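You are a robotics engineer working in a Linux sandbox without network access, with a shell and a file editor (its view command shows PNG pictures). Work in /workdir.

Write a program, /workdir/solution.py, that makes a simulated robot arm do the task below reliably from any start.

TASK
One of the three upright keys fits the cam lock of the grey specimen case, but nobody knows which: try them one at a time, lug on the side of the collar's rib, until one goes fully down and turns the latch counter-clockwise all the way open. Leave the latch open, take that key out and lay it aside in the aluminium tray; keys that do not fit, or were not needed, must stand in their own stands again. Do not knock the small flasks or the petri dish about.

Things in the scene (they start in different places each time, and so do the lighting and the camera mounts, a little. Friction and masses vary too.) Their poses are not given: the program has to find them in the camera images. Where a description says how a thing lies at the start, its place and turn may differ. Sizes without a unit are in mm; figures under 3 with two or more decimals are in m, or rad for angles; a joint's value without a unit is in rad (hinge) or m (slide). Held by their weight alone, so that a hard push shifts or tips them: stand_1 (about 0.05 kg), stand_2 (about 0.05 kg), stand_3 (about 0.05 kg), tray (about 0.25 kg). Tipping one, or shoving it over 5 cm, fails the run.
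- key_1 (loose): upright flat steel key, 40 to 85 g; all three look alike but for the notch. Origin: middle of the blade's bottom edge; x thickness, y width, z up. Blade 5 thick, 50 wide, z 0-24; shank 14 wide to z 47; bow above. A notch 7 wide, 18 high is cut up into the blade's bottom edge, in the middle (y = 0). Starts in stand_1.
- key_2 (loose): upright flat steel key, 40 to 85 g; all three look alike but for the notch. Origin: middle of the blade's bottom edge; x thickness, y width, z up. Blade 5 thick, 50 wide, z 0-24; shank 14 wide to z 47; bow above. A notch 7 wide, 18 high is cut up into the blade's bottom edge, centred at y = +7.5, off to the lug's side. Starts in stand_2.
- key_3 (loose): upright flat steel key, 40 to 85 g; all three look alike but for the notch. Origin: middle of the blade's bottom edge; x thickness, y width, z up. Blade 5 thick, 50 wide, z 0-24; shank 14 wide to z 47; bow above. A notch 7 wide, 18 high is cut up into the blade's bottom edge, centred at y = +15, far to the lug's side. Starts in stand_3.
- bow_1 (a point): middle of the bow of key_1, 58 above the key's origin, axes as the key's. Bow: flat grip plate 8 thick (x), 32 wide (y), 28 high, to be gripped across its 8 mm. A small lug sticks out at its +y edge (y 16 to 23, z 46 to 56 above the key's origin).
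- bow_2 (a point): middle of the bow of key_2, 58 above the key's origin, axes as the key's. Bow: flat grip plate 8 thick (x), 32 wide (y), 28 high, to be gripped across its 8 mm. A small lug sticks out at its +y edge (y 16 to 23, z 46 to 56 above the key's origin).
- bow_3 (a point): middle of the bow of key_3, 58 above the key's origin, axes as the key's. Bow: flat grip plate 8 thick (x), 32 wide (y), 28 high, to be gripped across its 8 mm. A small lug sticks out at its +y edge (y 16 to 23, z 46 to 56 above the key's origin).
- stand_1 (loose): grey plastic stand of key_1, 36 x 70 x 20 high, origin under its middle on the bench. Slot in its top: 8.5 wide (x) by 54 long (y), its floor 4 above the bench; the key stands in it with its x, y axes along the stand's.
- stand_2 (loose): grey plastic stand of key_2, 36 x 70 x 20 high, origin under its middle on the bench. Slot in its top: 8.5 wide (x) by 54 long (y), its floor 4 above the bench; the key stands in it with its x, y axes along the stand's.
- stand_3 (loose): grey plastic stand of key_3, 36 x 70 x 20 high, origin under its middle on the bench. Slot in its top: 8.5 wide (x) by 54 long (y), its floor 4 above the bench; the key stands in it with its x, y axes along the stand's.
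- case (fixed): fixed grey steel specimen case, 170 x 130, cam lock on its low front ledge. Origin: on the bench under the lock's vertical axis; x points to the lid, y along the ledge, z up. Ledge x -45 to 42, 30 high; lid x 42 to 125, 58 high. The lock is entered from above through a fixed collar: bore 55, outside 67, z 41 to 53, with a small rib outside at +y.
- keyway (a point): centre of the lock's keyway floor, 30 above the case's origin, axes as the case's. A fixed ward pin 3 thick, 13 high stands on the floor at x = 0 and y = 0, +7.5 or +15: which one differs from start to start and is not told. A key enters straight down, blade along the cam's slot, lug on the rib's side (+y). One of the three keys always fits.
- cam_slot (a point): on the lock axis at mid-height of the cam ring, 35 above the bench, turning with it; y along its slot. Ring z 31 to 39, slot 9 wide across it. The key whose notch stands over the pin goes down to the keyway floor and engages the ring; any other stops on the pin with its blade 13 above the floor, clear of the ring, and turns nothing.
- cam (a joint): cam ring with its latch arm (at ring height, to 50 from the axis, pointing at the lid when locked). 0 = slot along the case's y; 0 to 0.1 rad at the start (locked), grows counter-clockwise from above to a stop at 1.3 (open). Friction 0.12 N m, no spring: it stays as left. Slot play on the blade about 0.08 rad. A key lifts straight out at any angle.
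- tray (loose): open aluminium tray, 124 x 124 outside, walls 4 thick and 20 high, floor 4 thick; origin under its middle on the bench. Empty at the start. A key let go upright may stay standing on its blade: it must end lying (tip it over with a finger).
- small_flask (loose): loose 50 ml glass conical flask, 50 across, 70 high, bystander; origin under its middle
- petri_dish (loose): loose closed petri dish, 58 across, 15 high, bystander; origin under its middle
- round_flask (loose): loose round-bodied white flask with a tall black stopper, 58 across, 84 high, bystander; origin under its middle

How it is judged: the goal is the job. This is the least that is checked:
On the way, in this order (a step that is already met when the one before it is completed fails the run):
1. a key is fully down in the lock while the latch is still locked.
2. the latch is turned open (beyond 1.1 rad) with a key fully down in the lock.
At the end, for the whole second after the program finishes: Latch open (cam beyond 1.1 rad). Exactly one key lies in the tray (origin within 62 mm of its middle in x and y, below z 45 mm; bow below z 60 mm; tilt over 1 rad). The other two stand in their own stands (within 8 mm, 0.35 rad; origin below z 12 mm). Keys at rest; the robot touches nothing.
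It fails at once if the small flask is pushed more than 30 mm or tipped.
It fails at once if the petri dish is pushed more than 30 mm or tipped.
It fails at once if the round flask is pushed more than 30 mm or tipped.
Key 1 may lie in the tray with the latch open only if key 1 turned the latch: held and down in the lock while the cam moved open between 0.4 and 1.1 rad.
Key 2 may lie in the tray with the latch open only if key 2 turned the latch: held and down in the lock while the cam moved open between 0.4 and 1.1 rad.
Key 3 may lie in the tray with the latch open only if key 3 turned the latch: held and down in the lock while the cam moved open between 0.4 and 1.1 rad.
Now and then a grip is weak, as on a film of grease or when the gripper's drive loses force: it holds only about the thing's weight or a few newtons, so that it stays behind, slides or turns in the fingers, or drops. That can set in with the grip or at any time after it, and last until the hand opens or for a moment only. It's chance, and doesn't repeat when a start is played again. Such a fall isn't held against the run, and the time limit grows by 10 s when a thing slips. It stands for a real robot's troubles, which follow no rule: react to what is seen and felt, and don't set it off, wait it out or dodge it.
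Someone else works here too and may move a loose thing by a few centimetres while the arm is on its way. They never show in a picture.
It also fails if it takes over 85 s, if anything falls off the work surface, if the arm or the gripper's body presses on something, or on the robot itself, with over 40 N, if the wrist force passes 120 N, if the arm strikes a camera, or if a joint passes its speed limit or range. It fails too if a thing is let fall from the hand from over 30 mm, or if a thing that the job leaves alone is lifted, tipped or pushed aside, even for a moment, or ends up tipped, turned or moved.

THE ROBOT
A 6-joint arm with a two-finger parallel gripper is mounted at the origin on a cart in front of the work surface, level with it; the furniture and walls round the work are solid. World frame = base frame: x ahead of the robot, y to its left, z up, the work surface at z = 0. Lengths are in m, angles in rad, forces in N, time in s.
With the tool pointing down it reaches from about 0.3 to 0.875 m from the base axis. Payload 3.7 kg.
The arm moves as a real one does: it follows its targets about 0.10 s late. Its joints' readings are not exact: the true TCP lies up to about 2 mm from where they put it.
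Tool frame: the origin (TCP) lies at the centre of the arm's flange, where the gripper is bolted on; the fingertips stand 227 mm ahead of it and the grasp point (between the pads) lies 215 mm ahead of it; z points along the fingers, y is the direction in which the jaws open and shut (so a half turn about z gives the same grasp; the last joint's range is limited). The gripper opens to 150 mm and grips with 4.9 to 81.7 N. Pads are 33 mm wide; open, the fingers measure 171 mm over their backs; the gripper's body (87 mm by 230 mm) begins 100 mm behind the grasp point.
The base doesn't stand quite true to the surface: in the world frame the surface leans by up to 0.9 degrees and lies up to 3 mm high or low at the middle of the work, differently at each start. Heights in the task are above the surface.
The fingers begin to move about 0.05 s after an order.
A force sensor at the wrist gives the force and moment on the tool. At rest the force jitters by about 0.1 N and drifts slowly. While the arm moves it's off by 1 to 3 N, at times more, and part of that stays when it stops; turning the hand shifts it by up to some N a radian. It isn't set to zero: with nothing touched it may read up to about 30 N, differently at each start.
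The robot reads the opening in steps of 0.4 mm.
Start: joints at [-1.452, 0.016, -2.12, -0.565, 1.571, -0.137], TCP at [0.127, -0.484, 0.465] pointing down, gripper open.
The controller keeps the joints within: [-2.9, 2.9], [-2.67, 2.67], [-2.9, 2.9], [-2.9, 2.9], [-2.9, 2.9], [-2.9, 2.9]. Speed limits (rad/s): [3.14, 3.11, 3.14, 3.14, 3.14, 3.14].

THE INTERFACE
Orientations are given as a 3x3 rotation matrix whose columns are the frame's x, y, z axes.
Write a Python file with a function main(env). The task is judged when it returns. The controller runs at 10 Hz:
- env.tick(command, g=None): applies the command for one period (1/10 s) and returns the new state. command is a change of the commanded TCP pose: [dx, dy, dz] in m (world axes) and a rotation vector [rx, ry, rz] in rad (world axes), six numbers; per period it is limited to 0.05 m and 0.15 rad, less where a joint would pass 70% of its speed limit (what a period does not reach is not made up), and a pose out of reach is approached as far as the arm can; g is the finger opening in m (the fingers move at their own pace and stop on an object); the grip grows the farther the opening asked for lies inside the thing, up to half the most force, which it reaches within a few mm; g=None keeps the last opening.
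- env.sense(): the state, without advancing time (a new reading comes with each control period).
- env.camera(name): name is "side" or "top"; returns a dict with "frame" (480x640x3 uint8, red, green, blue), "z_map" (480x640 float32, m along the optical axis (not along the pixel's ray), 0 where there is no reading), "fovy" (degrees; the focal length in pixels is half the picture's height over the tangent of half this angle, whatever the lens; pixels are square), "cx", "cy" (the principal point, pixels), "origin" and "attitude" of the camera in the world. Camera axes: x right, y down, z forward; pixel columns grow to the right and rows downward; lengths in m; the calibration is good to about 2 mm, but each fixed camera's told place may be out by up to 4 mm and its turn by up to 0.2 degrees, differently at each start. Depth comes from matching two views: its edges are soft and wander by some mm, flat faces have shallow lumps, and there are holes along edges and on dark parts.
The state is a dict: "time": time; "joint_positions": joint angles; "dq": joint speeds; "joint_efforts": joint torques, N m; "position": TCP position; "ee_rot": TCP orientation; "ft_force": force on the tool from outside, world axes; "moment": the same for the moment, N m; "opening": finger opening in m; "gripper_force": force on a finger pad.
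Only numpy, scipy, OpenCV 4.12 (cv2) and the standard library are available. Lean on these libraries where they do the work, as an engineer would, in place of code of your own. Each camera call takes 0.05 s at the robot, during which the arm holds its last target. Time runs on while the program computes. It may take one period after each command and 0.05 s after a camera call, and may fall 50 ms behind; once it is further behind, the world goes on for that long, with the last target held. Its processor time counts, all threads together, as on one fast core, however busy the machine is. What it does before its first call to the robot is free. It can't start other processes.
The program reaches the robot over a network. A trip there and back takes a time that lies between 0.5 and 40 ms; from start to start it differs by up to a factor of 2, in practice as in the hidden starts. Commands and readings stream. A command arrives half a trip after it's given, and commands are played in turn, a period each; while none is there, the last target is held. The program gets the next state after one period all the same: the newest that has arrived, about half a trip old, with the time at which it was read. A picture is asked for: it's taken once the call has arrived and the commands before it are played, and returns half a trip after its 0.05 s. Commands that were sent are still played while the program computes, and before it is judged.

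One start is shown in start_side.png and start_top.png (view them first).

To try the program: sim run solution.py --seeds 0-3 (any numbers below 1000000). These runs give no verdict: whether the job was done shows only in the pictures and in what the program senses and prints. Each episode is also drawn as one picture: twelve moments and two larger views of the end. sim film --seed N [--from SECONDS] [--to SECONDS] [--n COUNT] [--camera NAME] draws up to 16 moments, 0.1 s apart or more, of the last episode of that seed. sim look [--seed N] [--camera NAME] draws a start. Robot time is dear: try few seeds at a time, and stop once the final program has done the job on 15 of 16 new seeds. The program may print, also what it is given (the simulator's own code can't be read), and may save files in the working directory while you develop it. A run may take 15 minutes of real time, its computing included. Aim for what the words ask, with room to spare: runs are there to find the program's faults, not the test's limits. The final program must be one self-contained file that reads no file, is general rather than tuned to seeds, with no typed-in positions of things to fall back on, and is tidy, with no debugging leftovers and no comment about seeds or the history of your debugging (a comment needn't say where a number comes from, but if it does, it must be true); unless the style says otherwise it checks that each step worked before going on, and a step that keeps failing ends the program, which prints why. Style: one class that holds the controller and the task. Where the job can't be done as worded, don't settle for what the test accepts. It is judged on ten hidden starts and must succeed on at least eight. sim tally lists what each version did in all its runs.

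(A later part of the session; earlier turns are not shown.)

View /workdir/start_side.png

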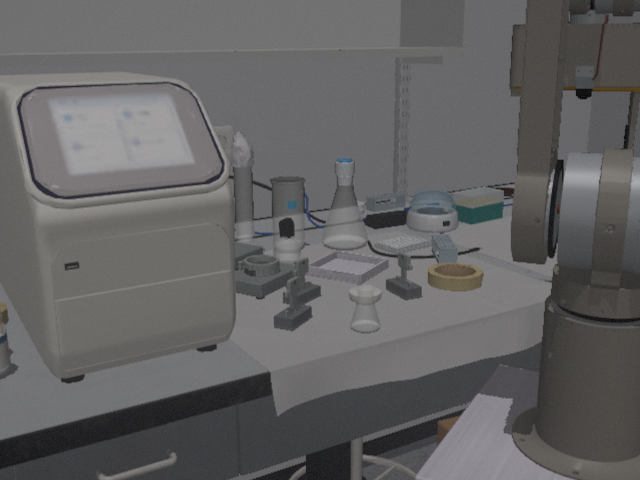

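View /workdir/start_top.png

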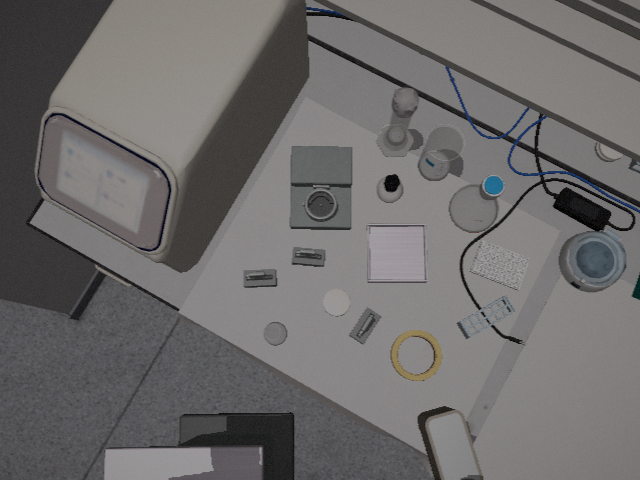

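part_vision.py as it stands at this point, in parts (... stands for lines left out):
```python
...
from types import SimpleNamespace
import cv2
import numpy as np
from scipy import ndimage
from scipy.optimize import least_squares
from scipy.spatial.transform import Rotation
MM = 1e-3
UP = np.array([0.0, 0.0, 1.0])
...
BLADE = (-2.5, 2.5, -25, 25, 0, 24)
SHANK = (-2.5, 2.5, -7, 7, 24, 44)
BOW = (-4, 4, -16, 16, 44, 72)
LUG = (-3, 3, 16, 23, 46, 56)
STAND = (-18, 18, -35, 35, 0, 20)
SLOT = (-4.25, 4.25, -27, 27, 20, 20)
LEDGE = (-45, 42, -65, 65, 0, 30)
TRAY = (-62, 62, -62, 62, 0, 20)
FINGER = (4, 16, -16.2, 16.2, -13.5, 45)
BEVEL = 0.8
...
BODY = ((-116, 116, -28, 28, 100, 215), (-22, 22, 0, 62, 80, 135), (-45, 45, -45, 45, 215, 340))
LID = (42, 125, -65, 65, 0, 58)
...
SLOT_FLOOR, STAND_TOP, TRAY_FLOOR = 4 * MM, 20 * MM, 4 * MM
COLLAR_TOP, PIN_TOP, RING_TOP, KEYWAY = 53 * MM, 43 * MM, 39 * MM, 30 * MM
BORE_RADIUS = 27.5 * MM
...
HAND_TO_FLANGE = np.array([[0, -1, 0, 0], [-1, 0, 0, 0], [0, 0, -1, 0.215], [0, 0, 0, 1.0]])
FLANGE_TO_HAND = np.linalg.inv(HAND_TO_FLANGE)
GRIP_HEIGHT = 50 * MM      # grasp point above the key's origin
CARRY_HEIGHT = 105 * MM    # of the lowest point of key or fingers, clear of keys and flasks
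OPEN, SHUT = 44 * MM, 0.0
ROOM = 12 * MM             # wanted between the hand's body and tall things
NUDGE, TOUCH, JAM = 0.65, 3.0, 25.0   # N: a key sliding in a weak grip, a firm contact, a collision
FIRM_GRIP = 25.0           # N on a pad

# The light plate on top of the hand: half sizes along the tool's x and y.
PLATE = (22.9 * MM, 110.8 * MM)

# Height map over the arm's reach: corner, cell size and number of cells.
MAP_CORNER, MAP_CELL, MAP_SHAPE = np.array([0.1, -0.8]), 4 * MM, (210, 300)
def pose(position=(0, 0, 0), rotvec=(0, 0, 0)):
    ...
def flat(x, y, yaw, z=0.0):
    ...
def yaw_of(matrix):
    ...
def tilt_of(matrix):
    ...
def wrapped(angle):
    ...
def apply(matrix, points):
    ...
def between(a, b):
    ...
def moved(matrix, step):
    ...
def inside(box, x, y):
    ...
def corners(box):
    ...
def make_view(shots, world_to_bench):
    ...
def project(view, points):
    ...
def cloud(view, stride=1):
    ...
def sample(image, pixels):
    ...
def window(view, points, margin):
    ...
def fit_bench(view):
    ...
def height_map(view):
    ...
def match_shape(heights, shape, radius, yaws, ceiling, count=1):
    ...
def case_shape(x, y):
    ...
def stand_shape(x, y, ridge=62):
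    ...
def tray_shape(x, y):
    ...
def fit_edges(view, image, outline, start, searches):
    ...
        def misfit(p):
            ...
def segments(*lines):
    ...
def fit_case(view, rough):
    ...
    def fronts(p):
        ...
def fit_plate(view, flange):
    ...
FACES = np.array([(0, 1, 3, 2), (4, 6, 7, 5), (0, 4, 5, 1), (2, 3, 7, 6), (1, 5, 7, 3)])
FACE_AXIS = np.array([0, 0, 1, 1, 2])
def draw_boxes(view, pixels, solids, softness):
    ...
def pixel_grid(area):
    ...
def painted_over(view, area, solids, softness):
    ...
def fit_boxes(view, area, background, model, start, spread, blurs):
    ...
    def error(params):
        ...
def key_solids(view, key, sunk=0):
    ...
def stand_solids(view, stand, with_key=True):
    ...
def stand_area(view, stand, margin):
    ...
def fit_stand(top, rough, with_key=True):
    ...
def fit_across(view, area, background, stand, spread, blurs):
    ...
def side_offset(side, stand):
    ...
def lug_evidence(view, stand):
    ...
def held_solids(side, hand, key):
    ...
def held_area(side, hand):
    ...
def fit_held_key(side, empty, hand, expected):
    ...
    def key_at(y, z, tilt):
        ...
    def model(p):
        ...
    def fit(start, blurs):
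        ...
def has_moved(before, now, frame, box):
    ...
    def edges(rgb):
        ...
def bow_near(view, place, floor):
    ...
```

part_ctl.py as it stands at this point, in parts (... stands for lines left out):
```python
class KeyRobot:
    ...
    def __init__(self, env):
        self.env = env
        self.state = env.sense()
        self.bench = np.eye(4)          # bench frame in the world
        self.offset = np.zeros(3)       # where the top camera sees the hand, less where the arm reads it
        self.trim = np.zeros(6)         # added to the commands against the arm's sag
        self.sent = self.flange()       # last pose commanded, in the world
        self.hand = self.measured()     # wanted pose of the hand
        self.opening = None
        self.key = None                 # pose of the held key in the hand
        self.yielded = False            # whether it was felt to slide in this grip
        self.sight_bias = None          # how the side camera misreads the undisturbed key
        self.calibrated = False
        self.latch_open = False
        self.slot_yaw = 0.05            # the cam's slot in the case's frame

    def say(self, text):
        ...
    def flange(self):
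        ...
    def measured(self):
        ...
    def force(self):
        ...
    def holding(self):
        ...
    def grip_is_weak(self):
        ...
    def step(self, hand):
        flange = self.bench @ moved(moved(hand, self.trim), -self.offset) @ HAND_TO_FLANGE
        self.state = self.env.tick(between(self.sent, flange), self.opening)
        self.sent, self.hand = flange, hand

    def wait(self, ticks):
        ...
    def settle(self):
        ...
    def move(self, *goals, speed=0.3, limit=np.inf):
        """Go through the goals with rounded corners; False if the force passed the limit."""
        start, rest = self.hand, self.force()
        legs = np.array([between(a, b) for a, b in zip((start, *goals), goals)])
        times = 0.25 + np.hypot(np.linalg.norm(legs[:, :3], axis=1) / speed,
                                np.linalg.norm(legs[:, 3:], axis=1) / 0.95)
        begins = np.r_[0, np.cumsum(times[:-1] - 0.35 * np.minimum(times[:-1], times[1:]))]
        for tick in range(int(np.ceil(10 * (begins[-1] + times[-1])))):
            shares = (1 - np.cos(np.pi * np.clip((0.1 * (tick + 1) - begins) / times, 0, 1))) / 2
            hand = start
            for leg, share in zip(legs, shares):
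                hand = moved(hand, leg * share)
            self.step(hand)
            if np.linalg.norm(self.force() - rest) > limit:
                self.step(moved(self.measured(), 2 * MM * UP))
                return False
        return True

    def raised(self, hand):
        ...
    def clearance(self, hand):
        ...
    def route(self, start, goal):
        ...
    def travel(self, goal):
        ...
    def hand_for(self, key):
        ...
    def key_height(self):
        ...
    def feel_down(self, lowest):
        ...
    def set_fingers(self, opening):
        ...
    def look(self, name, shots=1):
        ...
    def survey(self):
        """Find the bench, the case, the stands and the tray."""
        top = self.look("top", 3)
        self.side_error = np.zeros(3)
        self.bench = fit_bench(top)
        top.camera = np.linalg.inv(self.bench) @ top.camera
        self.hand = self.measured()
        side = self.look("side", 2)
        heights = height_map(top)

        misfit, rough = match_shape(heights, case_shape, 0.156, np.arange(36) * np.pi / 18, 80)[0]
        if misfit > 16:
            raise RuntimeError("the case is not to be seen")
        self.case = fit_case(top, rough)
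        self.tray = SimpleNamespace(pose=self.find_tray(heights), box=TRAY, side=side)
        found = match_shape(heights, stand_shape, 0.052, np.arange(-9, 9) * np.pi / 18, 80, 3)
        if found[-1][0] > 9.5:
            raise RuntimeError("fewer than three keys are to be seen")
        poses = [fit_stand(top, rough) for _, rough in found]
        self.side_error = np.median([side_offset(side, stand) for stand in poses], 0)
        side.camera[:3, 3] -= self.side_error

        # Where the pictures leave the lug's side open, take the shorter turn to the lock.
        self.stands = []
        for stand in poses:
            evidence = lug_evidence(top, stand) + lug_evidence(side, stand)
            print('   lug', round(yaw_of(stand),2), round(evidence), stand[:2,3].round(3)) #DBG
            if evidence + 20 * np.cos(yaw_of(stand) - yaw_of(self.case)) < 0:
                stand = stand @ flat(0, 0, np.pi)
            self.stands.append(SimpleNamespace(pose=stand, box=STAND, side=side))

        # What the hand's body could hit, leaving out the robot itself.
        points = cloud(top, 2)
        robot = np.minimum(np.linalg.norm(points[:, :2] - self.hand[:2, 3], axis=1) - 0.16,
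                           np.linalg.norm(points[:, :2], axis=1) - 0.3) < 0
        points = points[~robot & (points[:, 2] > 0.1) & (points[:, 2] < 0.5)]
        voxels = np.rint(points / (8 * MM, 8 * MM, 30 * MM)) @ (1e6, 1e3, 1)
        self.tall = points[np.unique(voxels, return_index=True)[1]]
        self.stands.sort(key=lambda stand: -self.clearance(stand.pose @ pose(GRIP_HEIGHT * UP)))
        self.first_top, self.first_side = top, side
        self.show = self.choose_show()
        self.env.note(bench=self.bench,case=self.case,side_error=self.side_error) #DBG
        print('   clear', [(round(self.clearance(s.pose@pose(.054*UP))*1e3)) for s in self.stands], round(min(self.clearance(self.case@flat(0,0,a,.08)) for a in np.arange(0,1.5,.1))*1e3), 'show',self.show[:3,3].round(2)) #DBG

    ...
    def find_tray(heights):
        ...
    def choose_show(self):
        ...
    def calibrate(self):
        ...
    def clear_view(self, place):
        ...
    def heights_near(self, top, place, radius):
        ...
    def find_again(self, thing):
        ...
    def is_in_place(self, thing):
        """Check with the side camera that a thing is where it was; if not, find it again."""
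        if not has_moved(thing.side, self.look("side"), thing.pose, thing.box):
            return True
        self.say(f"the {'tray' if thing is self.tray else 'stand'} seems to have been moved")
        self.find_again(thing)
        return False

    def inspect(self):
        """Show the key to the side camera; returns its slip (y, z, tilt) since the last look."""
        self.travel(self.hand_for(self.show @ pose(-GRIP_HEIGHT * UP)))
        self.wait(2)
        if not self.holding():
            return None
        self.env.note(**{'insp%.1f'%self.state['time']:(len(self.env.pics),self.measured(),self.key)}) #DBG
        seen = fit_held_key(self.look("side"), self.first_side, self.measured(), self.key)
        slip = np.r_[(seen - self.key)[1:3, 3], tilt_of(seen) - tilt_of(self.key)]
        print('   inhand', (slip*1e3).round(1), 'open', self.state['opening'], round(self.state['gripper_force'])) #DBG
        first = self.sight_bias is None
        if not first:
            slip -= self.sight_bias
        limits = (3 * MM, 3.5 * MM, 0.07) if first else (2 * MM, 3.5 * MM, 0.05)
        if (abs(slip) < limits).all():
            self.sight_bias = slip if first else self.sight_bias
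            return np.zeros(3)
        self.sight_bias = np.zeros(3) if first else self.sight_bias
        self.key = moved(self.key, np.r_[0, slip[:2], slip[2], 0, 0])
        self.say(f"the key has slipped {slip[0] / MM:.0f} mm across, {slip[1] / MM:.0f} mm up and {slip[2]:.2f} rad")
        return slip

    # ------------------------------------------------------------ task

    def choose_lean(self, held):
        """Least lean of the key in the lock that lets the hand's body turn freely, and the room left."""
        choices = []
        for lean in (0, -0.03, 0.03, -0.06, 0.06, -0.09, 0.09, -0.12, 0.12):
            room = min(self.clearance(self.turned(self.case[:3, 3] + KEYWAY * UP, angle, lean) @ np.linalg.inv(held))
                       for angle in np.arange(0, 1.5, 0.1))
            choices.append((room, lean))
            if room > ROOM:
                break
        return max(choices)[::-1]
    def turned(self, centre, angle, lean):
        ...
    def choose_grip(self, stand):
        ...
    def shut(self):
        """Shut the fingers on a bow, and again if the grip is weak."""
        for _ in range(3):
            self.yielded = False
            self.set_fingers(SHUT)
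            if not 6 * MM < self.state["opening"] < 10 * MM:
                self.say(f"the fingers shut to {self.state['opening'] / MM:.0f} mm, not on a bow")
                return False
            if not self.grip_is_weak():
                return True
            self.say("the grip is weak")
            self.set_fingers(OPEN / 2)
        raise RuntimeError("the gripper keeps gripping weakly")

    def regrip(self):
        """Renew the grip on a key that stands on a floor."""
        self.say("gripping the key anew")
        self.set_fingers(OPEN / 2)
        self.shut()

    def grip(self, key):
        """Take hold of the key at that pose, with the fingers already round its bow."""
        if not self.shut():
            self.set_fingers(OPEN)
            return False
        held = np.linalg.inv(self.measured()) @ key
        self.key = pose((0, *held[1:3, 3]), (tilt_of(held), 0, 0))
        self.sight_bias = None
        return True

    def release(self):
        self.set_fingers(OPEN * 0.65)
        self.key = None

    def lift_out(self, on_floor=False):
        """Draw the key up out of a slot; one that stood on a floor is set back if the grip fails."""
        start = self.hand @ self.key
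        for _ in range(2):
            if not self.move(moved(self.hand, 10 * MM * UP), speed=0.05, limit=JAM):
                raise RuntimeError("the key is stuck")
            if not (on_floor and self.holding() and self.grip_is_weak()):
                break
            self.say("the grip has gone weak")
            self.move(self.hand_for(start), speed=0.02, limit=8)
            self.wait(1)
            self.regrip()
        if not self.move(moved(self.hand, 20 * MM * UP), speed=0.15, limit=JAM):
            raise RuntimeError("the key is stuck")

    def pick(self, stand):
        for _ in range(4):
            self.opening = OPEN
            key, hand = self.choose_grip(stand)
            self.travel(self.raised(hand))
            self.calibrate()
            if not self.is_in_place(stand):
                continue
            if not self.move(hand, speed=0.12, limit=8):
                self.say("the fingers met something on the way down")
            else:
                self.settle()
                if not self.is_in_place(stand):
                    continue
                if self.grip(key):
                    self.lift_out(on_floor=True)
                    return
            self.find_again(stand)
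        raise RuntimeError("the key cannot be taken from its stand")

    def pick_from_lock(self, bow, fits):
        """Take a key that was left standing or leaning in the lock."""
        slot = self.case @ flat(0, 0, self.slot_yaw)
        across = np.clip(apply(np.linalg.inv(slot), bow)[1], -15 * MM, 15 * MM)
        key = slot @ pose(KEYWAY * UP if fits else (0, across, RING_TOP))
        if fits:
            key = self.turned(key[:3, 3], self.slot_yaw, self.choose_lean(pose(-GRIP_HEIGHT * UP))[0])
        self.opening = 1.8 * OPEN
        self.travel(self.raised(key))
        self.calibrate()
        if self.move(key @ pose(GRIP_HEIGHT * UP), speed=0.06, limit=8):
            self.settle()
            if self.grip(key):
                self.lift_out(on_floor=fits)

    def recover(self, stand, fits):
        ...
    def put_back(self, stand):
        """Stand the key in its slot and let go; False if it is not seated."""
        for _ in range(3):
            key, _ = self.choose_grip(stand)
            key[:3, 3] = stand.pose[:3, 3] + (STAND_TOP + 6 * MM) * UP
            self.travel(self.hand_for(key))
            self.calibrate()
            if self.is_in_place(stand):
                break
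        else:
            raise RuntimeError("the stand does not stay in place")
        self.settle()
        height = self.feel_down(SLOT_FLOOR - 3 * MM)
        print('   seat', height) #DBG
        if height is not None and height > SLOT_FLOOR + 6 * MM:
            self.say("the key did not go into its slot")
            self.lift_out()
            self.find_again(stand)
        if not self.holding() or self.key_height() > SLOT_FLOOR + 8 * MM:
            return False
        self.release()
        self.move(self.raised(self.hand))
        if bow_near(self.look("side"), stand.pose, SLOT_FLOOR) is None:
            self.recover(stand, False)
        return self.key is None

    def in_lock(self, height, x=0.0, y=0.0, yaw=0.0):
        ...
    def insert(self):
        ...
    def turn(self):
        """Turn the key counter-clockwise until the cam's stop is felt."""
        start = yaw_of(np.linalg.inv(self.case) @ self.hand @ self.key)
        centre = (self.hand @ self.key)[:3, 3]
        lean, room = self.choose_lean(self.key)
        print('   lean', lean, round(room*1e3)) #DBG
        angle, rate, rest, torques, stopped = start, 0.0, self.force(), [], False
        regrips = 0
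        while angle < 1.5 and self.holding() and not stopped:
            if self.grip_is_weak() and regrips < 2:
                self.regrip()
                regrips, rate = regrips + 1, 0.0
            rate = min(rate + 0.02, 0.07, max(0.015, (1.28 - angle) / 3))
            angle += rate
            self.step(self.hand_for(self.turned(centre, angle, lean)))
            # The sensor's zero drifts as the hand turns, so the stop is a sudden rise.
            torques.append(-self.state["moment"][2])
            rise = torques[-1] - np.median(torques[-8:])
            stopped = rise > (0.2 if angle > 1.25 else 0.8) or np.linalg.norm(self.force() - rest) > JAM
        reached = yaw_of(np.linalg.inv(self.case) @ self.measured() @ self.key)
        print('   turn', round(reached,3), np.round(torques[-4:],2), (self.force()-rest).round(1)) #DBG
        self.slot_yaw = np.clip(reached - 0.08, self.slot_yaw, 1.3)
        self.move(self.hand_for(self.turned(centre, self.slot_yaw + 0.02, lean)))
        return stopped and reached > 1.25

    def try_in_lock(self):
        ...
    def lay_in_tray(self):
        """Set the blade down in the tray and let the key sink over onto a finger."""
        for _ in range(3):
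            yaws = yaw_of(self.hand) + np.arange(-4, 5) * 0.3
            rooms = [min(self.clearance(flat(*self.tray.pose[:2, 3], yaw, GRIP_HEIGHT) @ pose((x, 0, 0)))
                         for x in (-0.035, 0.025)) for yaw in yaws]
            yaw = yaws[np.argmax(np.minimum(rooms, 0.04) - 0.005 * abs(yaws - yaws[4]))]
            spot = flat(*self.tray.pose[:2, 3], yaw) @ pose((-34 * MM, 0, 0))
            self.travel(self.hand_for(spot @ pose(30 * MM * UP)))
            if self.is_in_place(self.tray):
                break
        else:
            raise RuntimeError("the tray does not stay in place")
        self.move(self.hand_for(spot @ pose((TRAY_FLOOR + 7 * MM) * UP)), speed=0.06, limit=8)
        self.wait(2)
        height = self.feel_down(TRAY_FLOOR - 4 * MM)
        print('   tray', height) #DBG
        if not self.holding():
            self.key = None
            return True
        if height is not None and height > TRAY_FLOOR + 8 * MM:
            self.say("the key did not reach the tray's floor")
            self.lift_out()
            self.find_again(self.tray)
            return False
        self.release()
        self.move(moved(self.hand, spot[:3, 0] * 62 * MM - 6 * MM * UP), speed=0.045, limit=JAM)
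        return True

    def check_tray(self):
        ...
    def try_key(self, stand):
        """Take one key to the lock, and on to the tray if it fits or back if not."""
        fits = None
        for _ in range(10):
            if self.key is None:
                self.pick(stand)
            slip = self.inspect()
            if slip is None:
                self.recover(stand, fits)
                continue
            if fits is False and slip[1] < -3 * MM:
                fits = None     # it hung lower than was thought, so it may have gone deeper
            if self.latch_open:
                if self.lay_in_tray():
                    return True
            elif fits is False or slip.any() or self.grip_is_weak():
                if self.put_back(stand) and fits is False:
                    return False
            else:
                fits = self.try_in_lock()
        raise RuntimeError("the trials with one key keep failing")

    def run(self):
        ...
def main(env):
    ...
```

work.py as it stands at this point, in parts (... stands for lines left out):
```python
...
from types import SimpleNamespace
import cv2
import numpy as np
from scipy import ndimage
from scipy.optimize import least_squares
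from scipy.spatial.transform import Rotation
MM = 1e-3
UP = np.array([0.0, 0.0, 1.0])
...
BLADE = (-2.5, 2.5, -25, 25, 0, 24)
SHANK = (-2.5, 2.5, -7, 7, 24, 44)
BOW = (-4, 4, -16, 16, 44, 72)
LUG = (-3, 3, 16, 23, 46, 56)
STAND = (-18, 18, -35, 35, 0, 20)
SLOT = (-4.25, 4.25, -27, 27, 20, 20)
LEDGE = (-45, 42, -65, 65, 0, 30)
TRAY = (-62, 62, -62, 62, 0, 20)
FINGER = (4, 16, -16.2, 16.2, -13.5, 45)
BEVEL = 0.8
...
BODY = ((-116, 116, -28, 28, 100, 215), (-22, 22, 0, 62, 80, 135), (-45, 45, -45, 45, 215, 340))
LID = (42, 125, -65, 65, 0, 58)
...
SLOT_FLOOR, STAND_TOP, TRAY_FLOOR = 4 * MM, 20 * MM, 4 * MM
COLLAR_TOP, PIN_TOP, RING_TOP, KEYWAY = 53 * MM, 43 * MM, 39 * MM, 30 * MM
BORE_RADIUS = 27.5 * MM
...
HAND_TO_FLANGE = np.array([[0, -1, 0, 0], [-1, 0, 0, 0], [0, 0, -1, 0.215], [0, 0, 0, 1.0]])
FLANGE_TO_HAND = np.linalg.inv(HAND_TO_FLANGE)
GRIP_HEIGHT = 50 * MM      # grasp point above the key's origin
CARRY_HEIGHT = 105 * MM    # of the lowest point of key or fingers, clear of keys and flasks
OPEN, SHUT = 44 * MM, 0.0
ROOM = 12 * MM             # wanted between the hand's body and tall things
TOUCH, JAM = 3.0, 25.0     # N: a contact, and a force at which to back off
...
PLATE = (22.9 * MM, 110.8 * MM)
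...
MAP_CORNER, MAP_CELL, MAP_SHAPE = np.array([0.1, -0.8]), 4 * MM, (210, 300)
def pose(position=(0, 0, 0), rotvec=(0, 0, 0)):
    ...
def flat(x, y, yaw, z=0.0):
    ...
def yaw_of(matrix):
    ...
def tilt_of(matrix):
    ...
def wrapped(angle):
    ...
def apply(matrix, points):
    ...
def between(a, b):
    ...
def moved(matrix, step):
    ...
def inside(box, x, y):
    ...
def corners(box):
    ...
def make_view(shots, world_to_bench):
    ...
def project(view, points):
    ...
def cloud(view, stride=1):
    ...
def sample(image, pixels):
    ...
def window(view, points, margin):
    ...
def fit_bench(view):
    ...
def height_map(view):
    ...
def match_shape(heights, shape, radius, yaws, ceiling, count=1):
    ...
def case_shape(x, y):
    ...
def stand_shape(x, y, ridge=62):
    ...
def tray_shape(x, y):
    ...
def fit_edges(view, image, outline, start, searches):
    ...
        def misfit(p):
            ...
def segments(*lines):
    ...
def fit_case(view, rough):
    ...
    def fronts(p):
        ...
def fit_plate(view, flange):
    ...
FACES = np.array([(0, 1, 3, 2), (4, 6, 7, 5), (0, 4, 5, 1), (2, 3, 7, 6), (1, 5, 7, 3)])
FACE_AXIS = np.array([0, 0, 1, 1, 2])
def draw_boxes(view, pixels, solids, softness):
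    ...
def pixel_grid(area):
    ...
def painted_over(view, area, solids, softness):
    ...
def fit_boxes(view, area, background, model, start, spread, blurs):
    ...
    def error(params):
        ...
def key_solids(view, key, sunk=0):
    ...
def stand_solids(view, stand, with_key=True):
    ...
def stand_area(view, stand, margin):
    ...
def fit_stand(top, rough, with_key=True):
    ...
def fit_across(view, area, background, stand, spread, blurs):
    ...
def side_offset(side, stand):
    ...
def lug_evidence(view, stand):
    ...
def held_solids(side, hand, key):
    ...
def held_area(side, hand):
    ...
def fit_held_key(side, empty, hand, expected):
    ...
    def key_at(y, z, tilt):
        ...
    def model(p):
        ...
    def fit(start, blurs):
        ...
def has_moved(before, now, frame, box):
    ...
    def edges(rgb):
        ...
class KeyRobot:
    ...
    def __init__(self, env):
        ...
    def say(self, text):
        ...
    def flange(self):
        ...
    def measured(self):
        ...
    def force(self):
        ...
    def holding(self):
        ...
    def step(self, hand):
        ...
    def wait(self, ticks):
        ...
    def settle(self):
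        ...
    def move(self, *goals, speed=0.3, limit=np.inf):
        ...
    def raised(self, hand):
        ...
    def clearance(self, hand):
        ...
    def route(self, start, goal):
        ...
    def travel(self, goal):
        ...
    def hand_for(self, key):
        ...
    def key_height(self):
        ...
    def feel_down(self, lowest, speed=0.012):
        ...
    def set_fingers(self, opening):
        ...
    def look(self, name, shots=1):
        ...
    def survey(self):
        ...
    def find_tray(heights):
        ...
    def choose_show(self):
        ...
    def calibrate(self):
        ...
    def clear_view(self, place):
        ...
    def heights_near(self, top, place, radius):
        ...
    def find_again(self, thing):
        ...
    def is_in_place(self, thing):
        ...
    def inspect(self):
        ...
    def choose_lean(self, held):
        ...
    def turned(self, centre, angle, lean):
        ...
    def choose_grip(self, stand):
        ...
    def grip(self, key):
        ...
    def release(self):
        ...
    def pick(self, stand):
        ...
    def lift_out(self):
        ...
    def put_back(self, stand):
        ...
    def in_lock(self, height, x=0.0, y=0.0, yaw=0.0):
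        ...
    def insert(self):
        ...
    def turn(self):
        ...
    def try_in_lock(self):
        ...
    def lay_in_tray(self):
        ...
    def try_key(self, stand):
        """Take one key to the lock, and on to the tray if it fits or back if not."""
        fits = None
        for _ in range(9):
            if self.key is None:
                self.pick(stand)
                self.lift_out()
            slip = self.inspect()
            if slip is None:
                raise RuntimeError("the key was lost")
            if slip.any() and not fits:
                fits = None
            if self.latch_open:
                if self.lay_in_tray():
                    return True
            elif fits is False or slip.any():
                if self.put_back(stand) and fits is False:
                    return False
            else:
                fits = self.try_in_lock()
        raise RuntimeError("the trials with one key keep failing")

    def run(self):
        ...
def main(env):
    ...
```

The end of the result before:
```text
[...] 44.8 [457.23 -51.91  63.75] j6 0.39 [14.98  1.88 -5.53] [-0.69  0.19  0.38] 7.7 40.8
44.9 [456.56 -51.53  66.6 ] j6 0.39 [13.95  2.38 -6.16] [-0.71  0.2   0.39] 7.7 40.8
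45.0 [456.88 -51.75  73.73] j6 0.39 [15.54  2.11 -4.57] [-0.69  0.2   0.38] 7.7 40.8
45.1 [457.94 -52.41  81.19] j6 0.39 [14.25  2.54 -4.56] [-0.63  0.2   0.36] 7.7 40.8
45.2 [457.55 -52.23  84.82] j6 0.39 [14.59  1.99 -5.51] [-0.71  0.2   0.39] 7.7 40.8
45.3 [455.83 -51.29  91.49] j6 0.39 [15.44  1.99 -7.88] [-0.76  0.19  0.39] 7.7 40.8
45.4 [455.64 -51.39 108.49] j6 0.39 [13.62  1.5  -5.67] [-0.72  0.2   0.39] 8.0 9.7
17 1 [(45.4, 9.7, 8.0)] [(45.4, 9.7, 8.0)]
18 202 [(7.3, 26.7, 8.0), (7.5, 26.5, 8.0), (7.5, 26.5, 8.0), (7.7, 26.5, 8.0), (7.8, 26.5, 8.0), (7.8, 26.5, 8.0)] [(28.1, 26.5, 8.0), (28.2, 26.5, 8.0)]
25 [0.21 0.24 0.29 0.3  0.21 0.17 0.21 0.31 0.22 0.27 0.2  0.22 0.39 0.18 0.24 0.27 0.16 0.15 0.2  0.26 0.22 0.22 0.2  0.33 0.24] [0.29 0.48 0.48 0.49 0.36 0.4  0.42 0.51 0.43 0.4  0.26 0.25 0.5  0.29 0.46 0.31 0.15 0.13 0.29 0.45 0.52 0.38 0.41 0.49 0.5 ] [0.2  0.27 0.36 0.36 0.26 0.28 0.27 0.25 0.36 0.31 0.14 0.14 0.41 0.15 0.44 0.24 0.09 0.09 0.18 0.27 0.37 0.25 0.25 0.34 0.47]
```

```bash
cd /workdir; python3 - <<'E'
s=open('part_vision.py').read()
s=s.replace("FIRM_GRIP = 25.0 ","FIRM_GRIP = 35.0 ")
open('part_vision.py','w').write(s)
s=open('part_ctl.py').read()
def cut(a,b,new):
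    global s
    i=s.index(a); j=s.index(b,i); s=s[:i]+new+s[j:]
def rep(a,b):
    global s
    assert a in s,a
    s=s.replace(a,b)
rep('''        self.yielded = False            #''','''        self.faltered = False           # whether the pads' force has dipped since the key was last seen
        self.yielded = False            #''')
rep('''        self.sent, self.hand = flange, hand
''','''        self.sent, self.hand = flange, hand
        self.faltered |= self.state["gripper_force"] < FIRM_GRIP
''')
rep('''        begins = np.r_[''','''        if self.holding() and self.grip_is_weak():
            times *= 1.3
        begins = np.r_[''')
cut("    def inspect(","    # ------------------------------------------------------------ task",'''    def inspect(self):
        """Show the key to the side camera and take note of any slip.

        Returns the slip (y, z, tilt), zero if too small to matter, or None if the key is gone.
        """
        if self.holding():
            self.travel(self.hand_for(self.show @ pose(-GRIP_HEIGHT * UP)))
            self.wait(2)
        if not self.holding():
            return None
        self.env.note(**{'insp%.1f'%self.state['time']:(len(self.env.pics),self.measured(),self.key)}) #DBG
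        seen = fit_held_key(self.look("side"), self.first_side, self.measured(), self.key)
        slip = np.r_[(seen - self.key)[1:3, 3], tilt_of(seen) - tilt_of(self.key)]
        print('   inhand', (slip*1e3).round(1), 'open', self.state['opening'], round(self.state['gripper_force']), self.faltered) #DBG
        first = self.sight_bias is None
        slip -= 0 if first else self.sight_bias
        slipped = (abs(slip) > ((3 * MM, 3.5 * MM, 0.07) if first else (2 * MM, 3.5 * MM, 0.05))).any()
        if slipped:
            self.say(f"the key has slipped {slip[0] / MM:.0f} mm across, {slip[1] / MM:.0f} mm up and {slip[2]:.2f} rad")
            believed = slip
        else:
            believed = slip * (0, self.faltered and slip[1] < 0, 0)
        if first:
            self.sight_bias = slip - believed
        self.key = moved(self.key, np.r_[0, believed, 0, 0])
        self.faltered = False
        return slip * slipped

''')
cut("    def shut(","    def release(",'''    def grip(self, key):
        """Shut the fingers on the bow of the key at that pose, and again if the grip is weak."""
        self.key, self.sight_bias, self.yielded = None, None, False
        for _ in range(3):
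            self.set_fingers(SHUT)
            if not 6 * MM < self.state["opening"] < 10 * MM:
                self.say(f"the fingers shut to {self.state['opening'] / MM:.0f} mm, not on a bow")
                self.set_fingers(OPEN)
                return False
            if not self.grip_is_weak():
                held = np.linalg.inv(self.measured()) @ key
                self.key, self.faltered = pose((0, *held[1:3, 3]), (tilt_of(held), 0, 0)), False
                return True
            self.say("the grip is weak")
            self.set_fingers(OPEN / 2)
        raise RuntimeError("the gripper keeps gripping weakly")

    def regrip(self, key):
        """Renew a weak grip on a key that stands on a floor at that pose."""
        self.say("the grip has gone weak: gripping anew")
        self.set_fingers(OPEN / 2)
        if not self.grip(key):
            raise RuntimeError("the key cannot be gripped again")

''')
cut("    def lift_out(","    def pick(",'''    def lift_out(self, on_floor=False):
        """Draw the key up out of a slot; one that stood on a floor is set back if the grip fails."""
        for _ in range(3):
            start = self.measured() @ self.key
            if not self.move(moved(self.hand, 24 * MM * UP), speed=0.08, limit=JAM):
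                raise RuntimeError("the key is stuck")
            if not (on_floor and self.holding() and self.grip_is_weak()):
                return
            self.move(self.hand_for(start), speed=0.02, limit=8)
            self.wait(2)
            self.regrip(start)
        raise RuntimeError("the grip keeps failing")

''')
rep('''                self.regrip()
                regrips''','''                self.regrip(self.measured() @ self.key)
                regrips''')
rep('''            self.calibrate()
            if not self.is_in_place(stand):
                continue
            if not self.move(hand''','''            self.calibrate()
            stand.offset = self.offset.copy()
            if not self.is_in_place(stand):
                continue
            if not self.move(hand''')
rep('''        for _ in range(3):
            key, _ = self.choose_grip(stand)''','''        self.offset = stand.offset.copy()
        for _ in range(3):
            key, _ = self.choose_grip(stand)''')
rep('''            self.travel(self.hand_for(key))
            self.calibrate()
            if self.is_in_place(stand):
                break
        else:
            raise RuntimeError("the stand does not stay in place")
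        self.settle()
''','''            self.travel(self.hand_for(key))
            self.settle()
            if self.is_in_place(stand):
                break
        else:
            raise RuntimeError("the stand does not stay in place")
''')
rep('''        self.calibrate()
        self.settle()
        height = self.feel_down(KEYWAY''','''        self.calibrate()
        self.wait(2)
        height = self.feel_down(KEYWAY''')
rep("slip.any() or self.grip_is_weak():","slip.any():")
rep("pose((-34 * MM, 0, 0))","pose((-30 * MM, 0, 0))")
rep("(points[:, 2] > 0.1) &","(points[:, 2] > 0.064) &")
rep("        self.stands.sort(key=lambda stand: -self.clearance(stand.pose @ pose(GRIP_HEIGHT * UP)))\n","""        # Keys with room round them first, and of those the nearest.
        self.stands.sort(key=lambda stand: (-min(self.clearance(stand.pose @ pose(GRIP_HEIGHT * UP)), 0.05),
                                            np.linalg.norm(between(self.hand, stand.pose)[:2])))
""")
open('part_ctl.py','w').write(s)
E
cat > faults.py <<'E'

# ---- test-only fault injection
def inject(MODE):
    K=KeyRobot; o_lift=K.lift_out; o_survey=K.survey; o_step=K.step; o_insp=K.inspect; o_move=K.move; done=set()
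    def fake(self,ticks,force=41.,g=.0095):
        "pads hover just off the bow while the readings look like a grip"
        env=self.env; real=env.tick; n=[0]; z0=self.state['position'][2]
        def tick(c,gg=None):
            n[0]+=1
            on=n[0]<=ticks and gg==0 and env.sense()['position'][2]<z0+.034
            if not on: env.tick=real; return real(c,gg)
            r=dict(real(c,g)); r['opening']=.008; r['gripper_force']=force; return r
        env.tick=tick
    def lift(self,on_floor=False):
        inlock=np.linalg.norm(self.hand[:2,3]-self.case[:2,3])<.03
        where='floor' if inlock and on_floor else 'pin' if inlock else 'stand'
        for m,t,f in (('stay',99,41.),('weak',99,7.),('slide',4,41.)):
            if (m+'_'+where) in MODE and m+where not in done:
                done.add(m+where); print('   INJECT',m,where); fake(self,t,f); break
        return o_lift(self,on_floor)
    K.lift_out=lift
    def shift(self,st,d):
        a=project(st.side,st.pose[:3,3]); st.pose=moved(st.pose,d); b=project(st.side,st.pose[:3,3])
        st.side=SimpleNamespace(**vars(st.side)); st.side.rgb=np.roll(st.side.rgb,np.rint(b-a).astype(int)[::-1],(0,1))
    def survey(self):
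        o_survey(self)
        if 'reverse' in MODE: self.stands.reverse()
        if 'moved' in MODE: shift(self,self.stands[0],np.array([.015,-.02,0]))
    K.survey=survey
    def insp(self):
        r=o_insp(self)
        if 'moved' in MODE and self.state['time']>17 and 'mv' not in done: done.add('mv'); shift(self,self.stands[0],np.array([-.02,.01,0]))
        return r
    K.inspect=insp
    def move(self,*g,**k):
        if 'standing' in MODE and k.get('speed')==.045: return True
        return o_move(self,*g,**k)
    K.move=move
E
cat > runf.sh <<'E'
#!/bin/bash
(cat part_vision.py part_ctl.py faults.py; echo "inject('$2'.split(','))"; cat part_log.py) > devf_$1.py
sim run devf_$1.py --seeds $1 > outf_$1.txt 2>&1
awk '/^seed [0-9]+:/{s=$2; sub(":","",s)} /^ *LOG /{print "rm -rf data/f"s"; mv data/r"$2" data/sf"s}' outf_$1.txt | sh
grep -v -e LOG -e drawn -e 'printed:' -e plate -e 'grip 100' -e ' lug ' -e pushes outf_$1.txt; rm devf_$1.py
E
chmod +x runf.sh; ./runf.sh 21 stay_stand,stay_floor,standing; ./runf.sh 6 reverse,slide_stand,weak_floor; ./runf.sh 16 moved,weak_stand; ./runf.sh 20 stay_pin
```

```text
seed 21: ran (52.18 s, 1.96 s of it while the program computed)
  peaks (forces smoothed over 0.04 s; joint_speed as a share of its limit): {'wrist_N': 13.39, 'joint_speed': 0.46}
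       clear [68, 65, 47] 80 show [ 0.46 -0.24  0.16]
      0.3 s  trying key 1 of 3
       grip 68 lean 0.00 tilt 0.00
       INJECT stay stand
      8.1 s  the key has left the fingers
       refind 6.4553175
     10.1 s  found it 0 mm from where it was
       grip 68 lean 0.00 tilt 0.00
       inhand [-0.7  0.1 -2.5] open 0.00766 41 False
       stop 0.02933396335602905
     21.1 s  the key is fully down
       lean 0 80
       turn 1.404 [-0.04 -0.02  0.09  0.48] [ -0.2  -6.1 -10.8]
     24.7 s  the latch is open
       INJECT stay floor
     28.2 s  the key has left the fingers
       inhand [ 0.5  0.  13.5] open 0.00766 41 False
       tray 0.0046891490010394984
     43.7 s  the key still stands in the tray
       traycheck 0.26015625
     50.8 s  done
1 run
seed 6: ran (63.41 s, 2.09 s of it while the program computed)
  peaks (forces smoothed over 0.04 s; joint_speed as a share of its limit): {'wrist_N': 13.05, 'joint_speed': 0.43}
       clear [67, 15, -11] 10 show [ 0.49 -0.18  0.16]
      0.3 s  trying key 1 of 3
       grip 13 lean -0.12 tilt 0.15
       INJECT slide stand
       inhand [ -3.  -15.5  -0.7] open 0.00766 41 False
      8.9 s  the key has slipped -3 mm across, -16 mm up and -0.00 rad
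       grip 13 lean -0.12 tilt 0.15
       seat 0.0067226853409837195
       grip 13 lean -0.12 tilt 0.15
       inhand [0.3 2.9 0.9] open 0.00766 41 False
       stop 0.04128269597550654
     25.0 s  the key stops on the pin
       inhand [0.3 2.7 0.6] open 0.00766 41 False
       grip 13 lean -0.12 tilt 0.15
       seat 0.004364032196567065
     33.3 s  trying key 2 of 3
       grip 15 lean 0.00 tilt 0.00
       inhand [-0.4  1.1 -0.2] open 0.00766 41 False
       stop 0.029301307686121818
     45.0 s  the key is fully down
       lean -0.03 15
       turn 1.391 [0.69 0.69 0.7  0.92] [-1.8  0.1 -8.9]
     48.5 s  the latch is open
       INJECT weak floor
     51.2 s  the grip has gone weak: gripping anew
       inhand [0.4 0.8 6.1] open 0.00766 41 False
       tray 0.00496526344729465
       traycheck 0.10846153846153846
     62.0 s  done
1 run
seed 16: ran (58.6 s, 1.48 s of it while the program computed)
  peaks (forces smoothed over 0.04 s; joint_speed as a share of its limit): {'wrist_N': 17.59, 'joint_speed': 0.45}; upsets: ['tray was moved 20 mm at 3.3 s']
       clear [66, 97, 70] 24 show [ 0.48 -0.27  0.16]
      0.3 s  trying key 1 of 3
       grip 66 lean 0.00 tilt 0.00
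      3.1 s  the stand seems to have been moved
       refind 4.921781
      4.6 s  found it 25 mm from where it was
       grip 66 lean 0.00 tilt 0.00
       INJECT weak stand
     10.5 s  the grip has gone weak: gripping anew
       inhand [ 0.3 -0.4  1. ] open 0.00766 41 False
       stop 0.042830850672076086
     17.6 s  the key stops on the pin
       inhand [ 0.3 -0.8  5.5] open 0.00766 41 False
       grip 68 lean 0.00 tilt 0.00
     22.4 s  the stand seems to have been moved
       refind 4.205834
     24.1 s  found it 23 mm from where it was
       grip 67 lean 0.00 tilt 0.00
       seat 0.003931360501871005
     29.0 s  trying key 2 of 3
       grip 97 lean 0.00 tilt 0.00
       inhand [ 1.6 -0.8  9.1] open 0.00766 41 False
       stop 0.030076129658961885
     42.8 s  the key is fully down
       lean 0 24
       turn 1.404 [0.02 0.03 0.17 0.58] [  6.5  -2.4 -12.6]
     46.4 s  the latch is open
       inhand [ 1.5 -0.1 -5.6] open 0.00766 41 False
       tray 0.0037234516761033426
       traycheck 0.31227932522557866
     57.2 s  done
1 run
seed 20: ran (61.04 s, 1.91 s of it while the program computed)
  peaks (forces smoothed over 0.04 s; joint_speed as a share of its limit): {'wrist_N': 11.04, 'joint_speed': 0.43}; upsets: ['tray was moved 26 mm at 17.2 s']
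       clear [69, 68, -14] 13 show [ 0.47 -0.24  0.16]
      0.3 s  trying key 1 of 3
       grip 69 lean 0.00 tilt 0.00
       inhand [ 1.5  0.8 13.6] open 0.00766 41 False
       stop 0.04315077004367929
     11.8 s  the key stops on the pin
       INJECT stay pin
     14.2 s  the key has left the fingers
       inhand [ 13.    1.9 398.1] open 0.00766 41 False
     23.5 s  the key has slipped 13 mm across, 2 mm up and 0.40 rad
       grip 69 lean 0.00 tilt 0.00
       seat 0.005570492009453164
     29.0 s  trying key 2 of 3
       grip 68 lean 0.00 tilt 0.00
       inhand [ 0.6  0.4 20.6] open 0.00766 41 False
       stop 0.030171561110593208
     41.7 s  the key is fully down
       lean 0 13
       turn 1.405 [-0.12 -0.12  0.06  0.46] [ 0.9  0.7 -8.7]
     45.3 s  the latch is open
       inhand [ 0.5  0.8 17.6] open 0.00766 41 False
     50.7 s  the tray seems to have been moved
     52.6 s  found it 26 mm from where it was
       tray 0.003312768930238977
       traycheck 0.2937618147448015
     59.7 s  done
1 run
```

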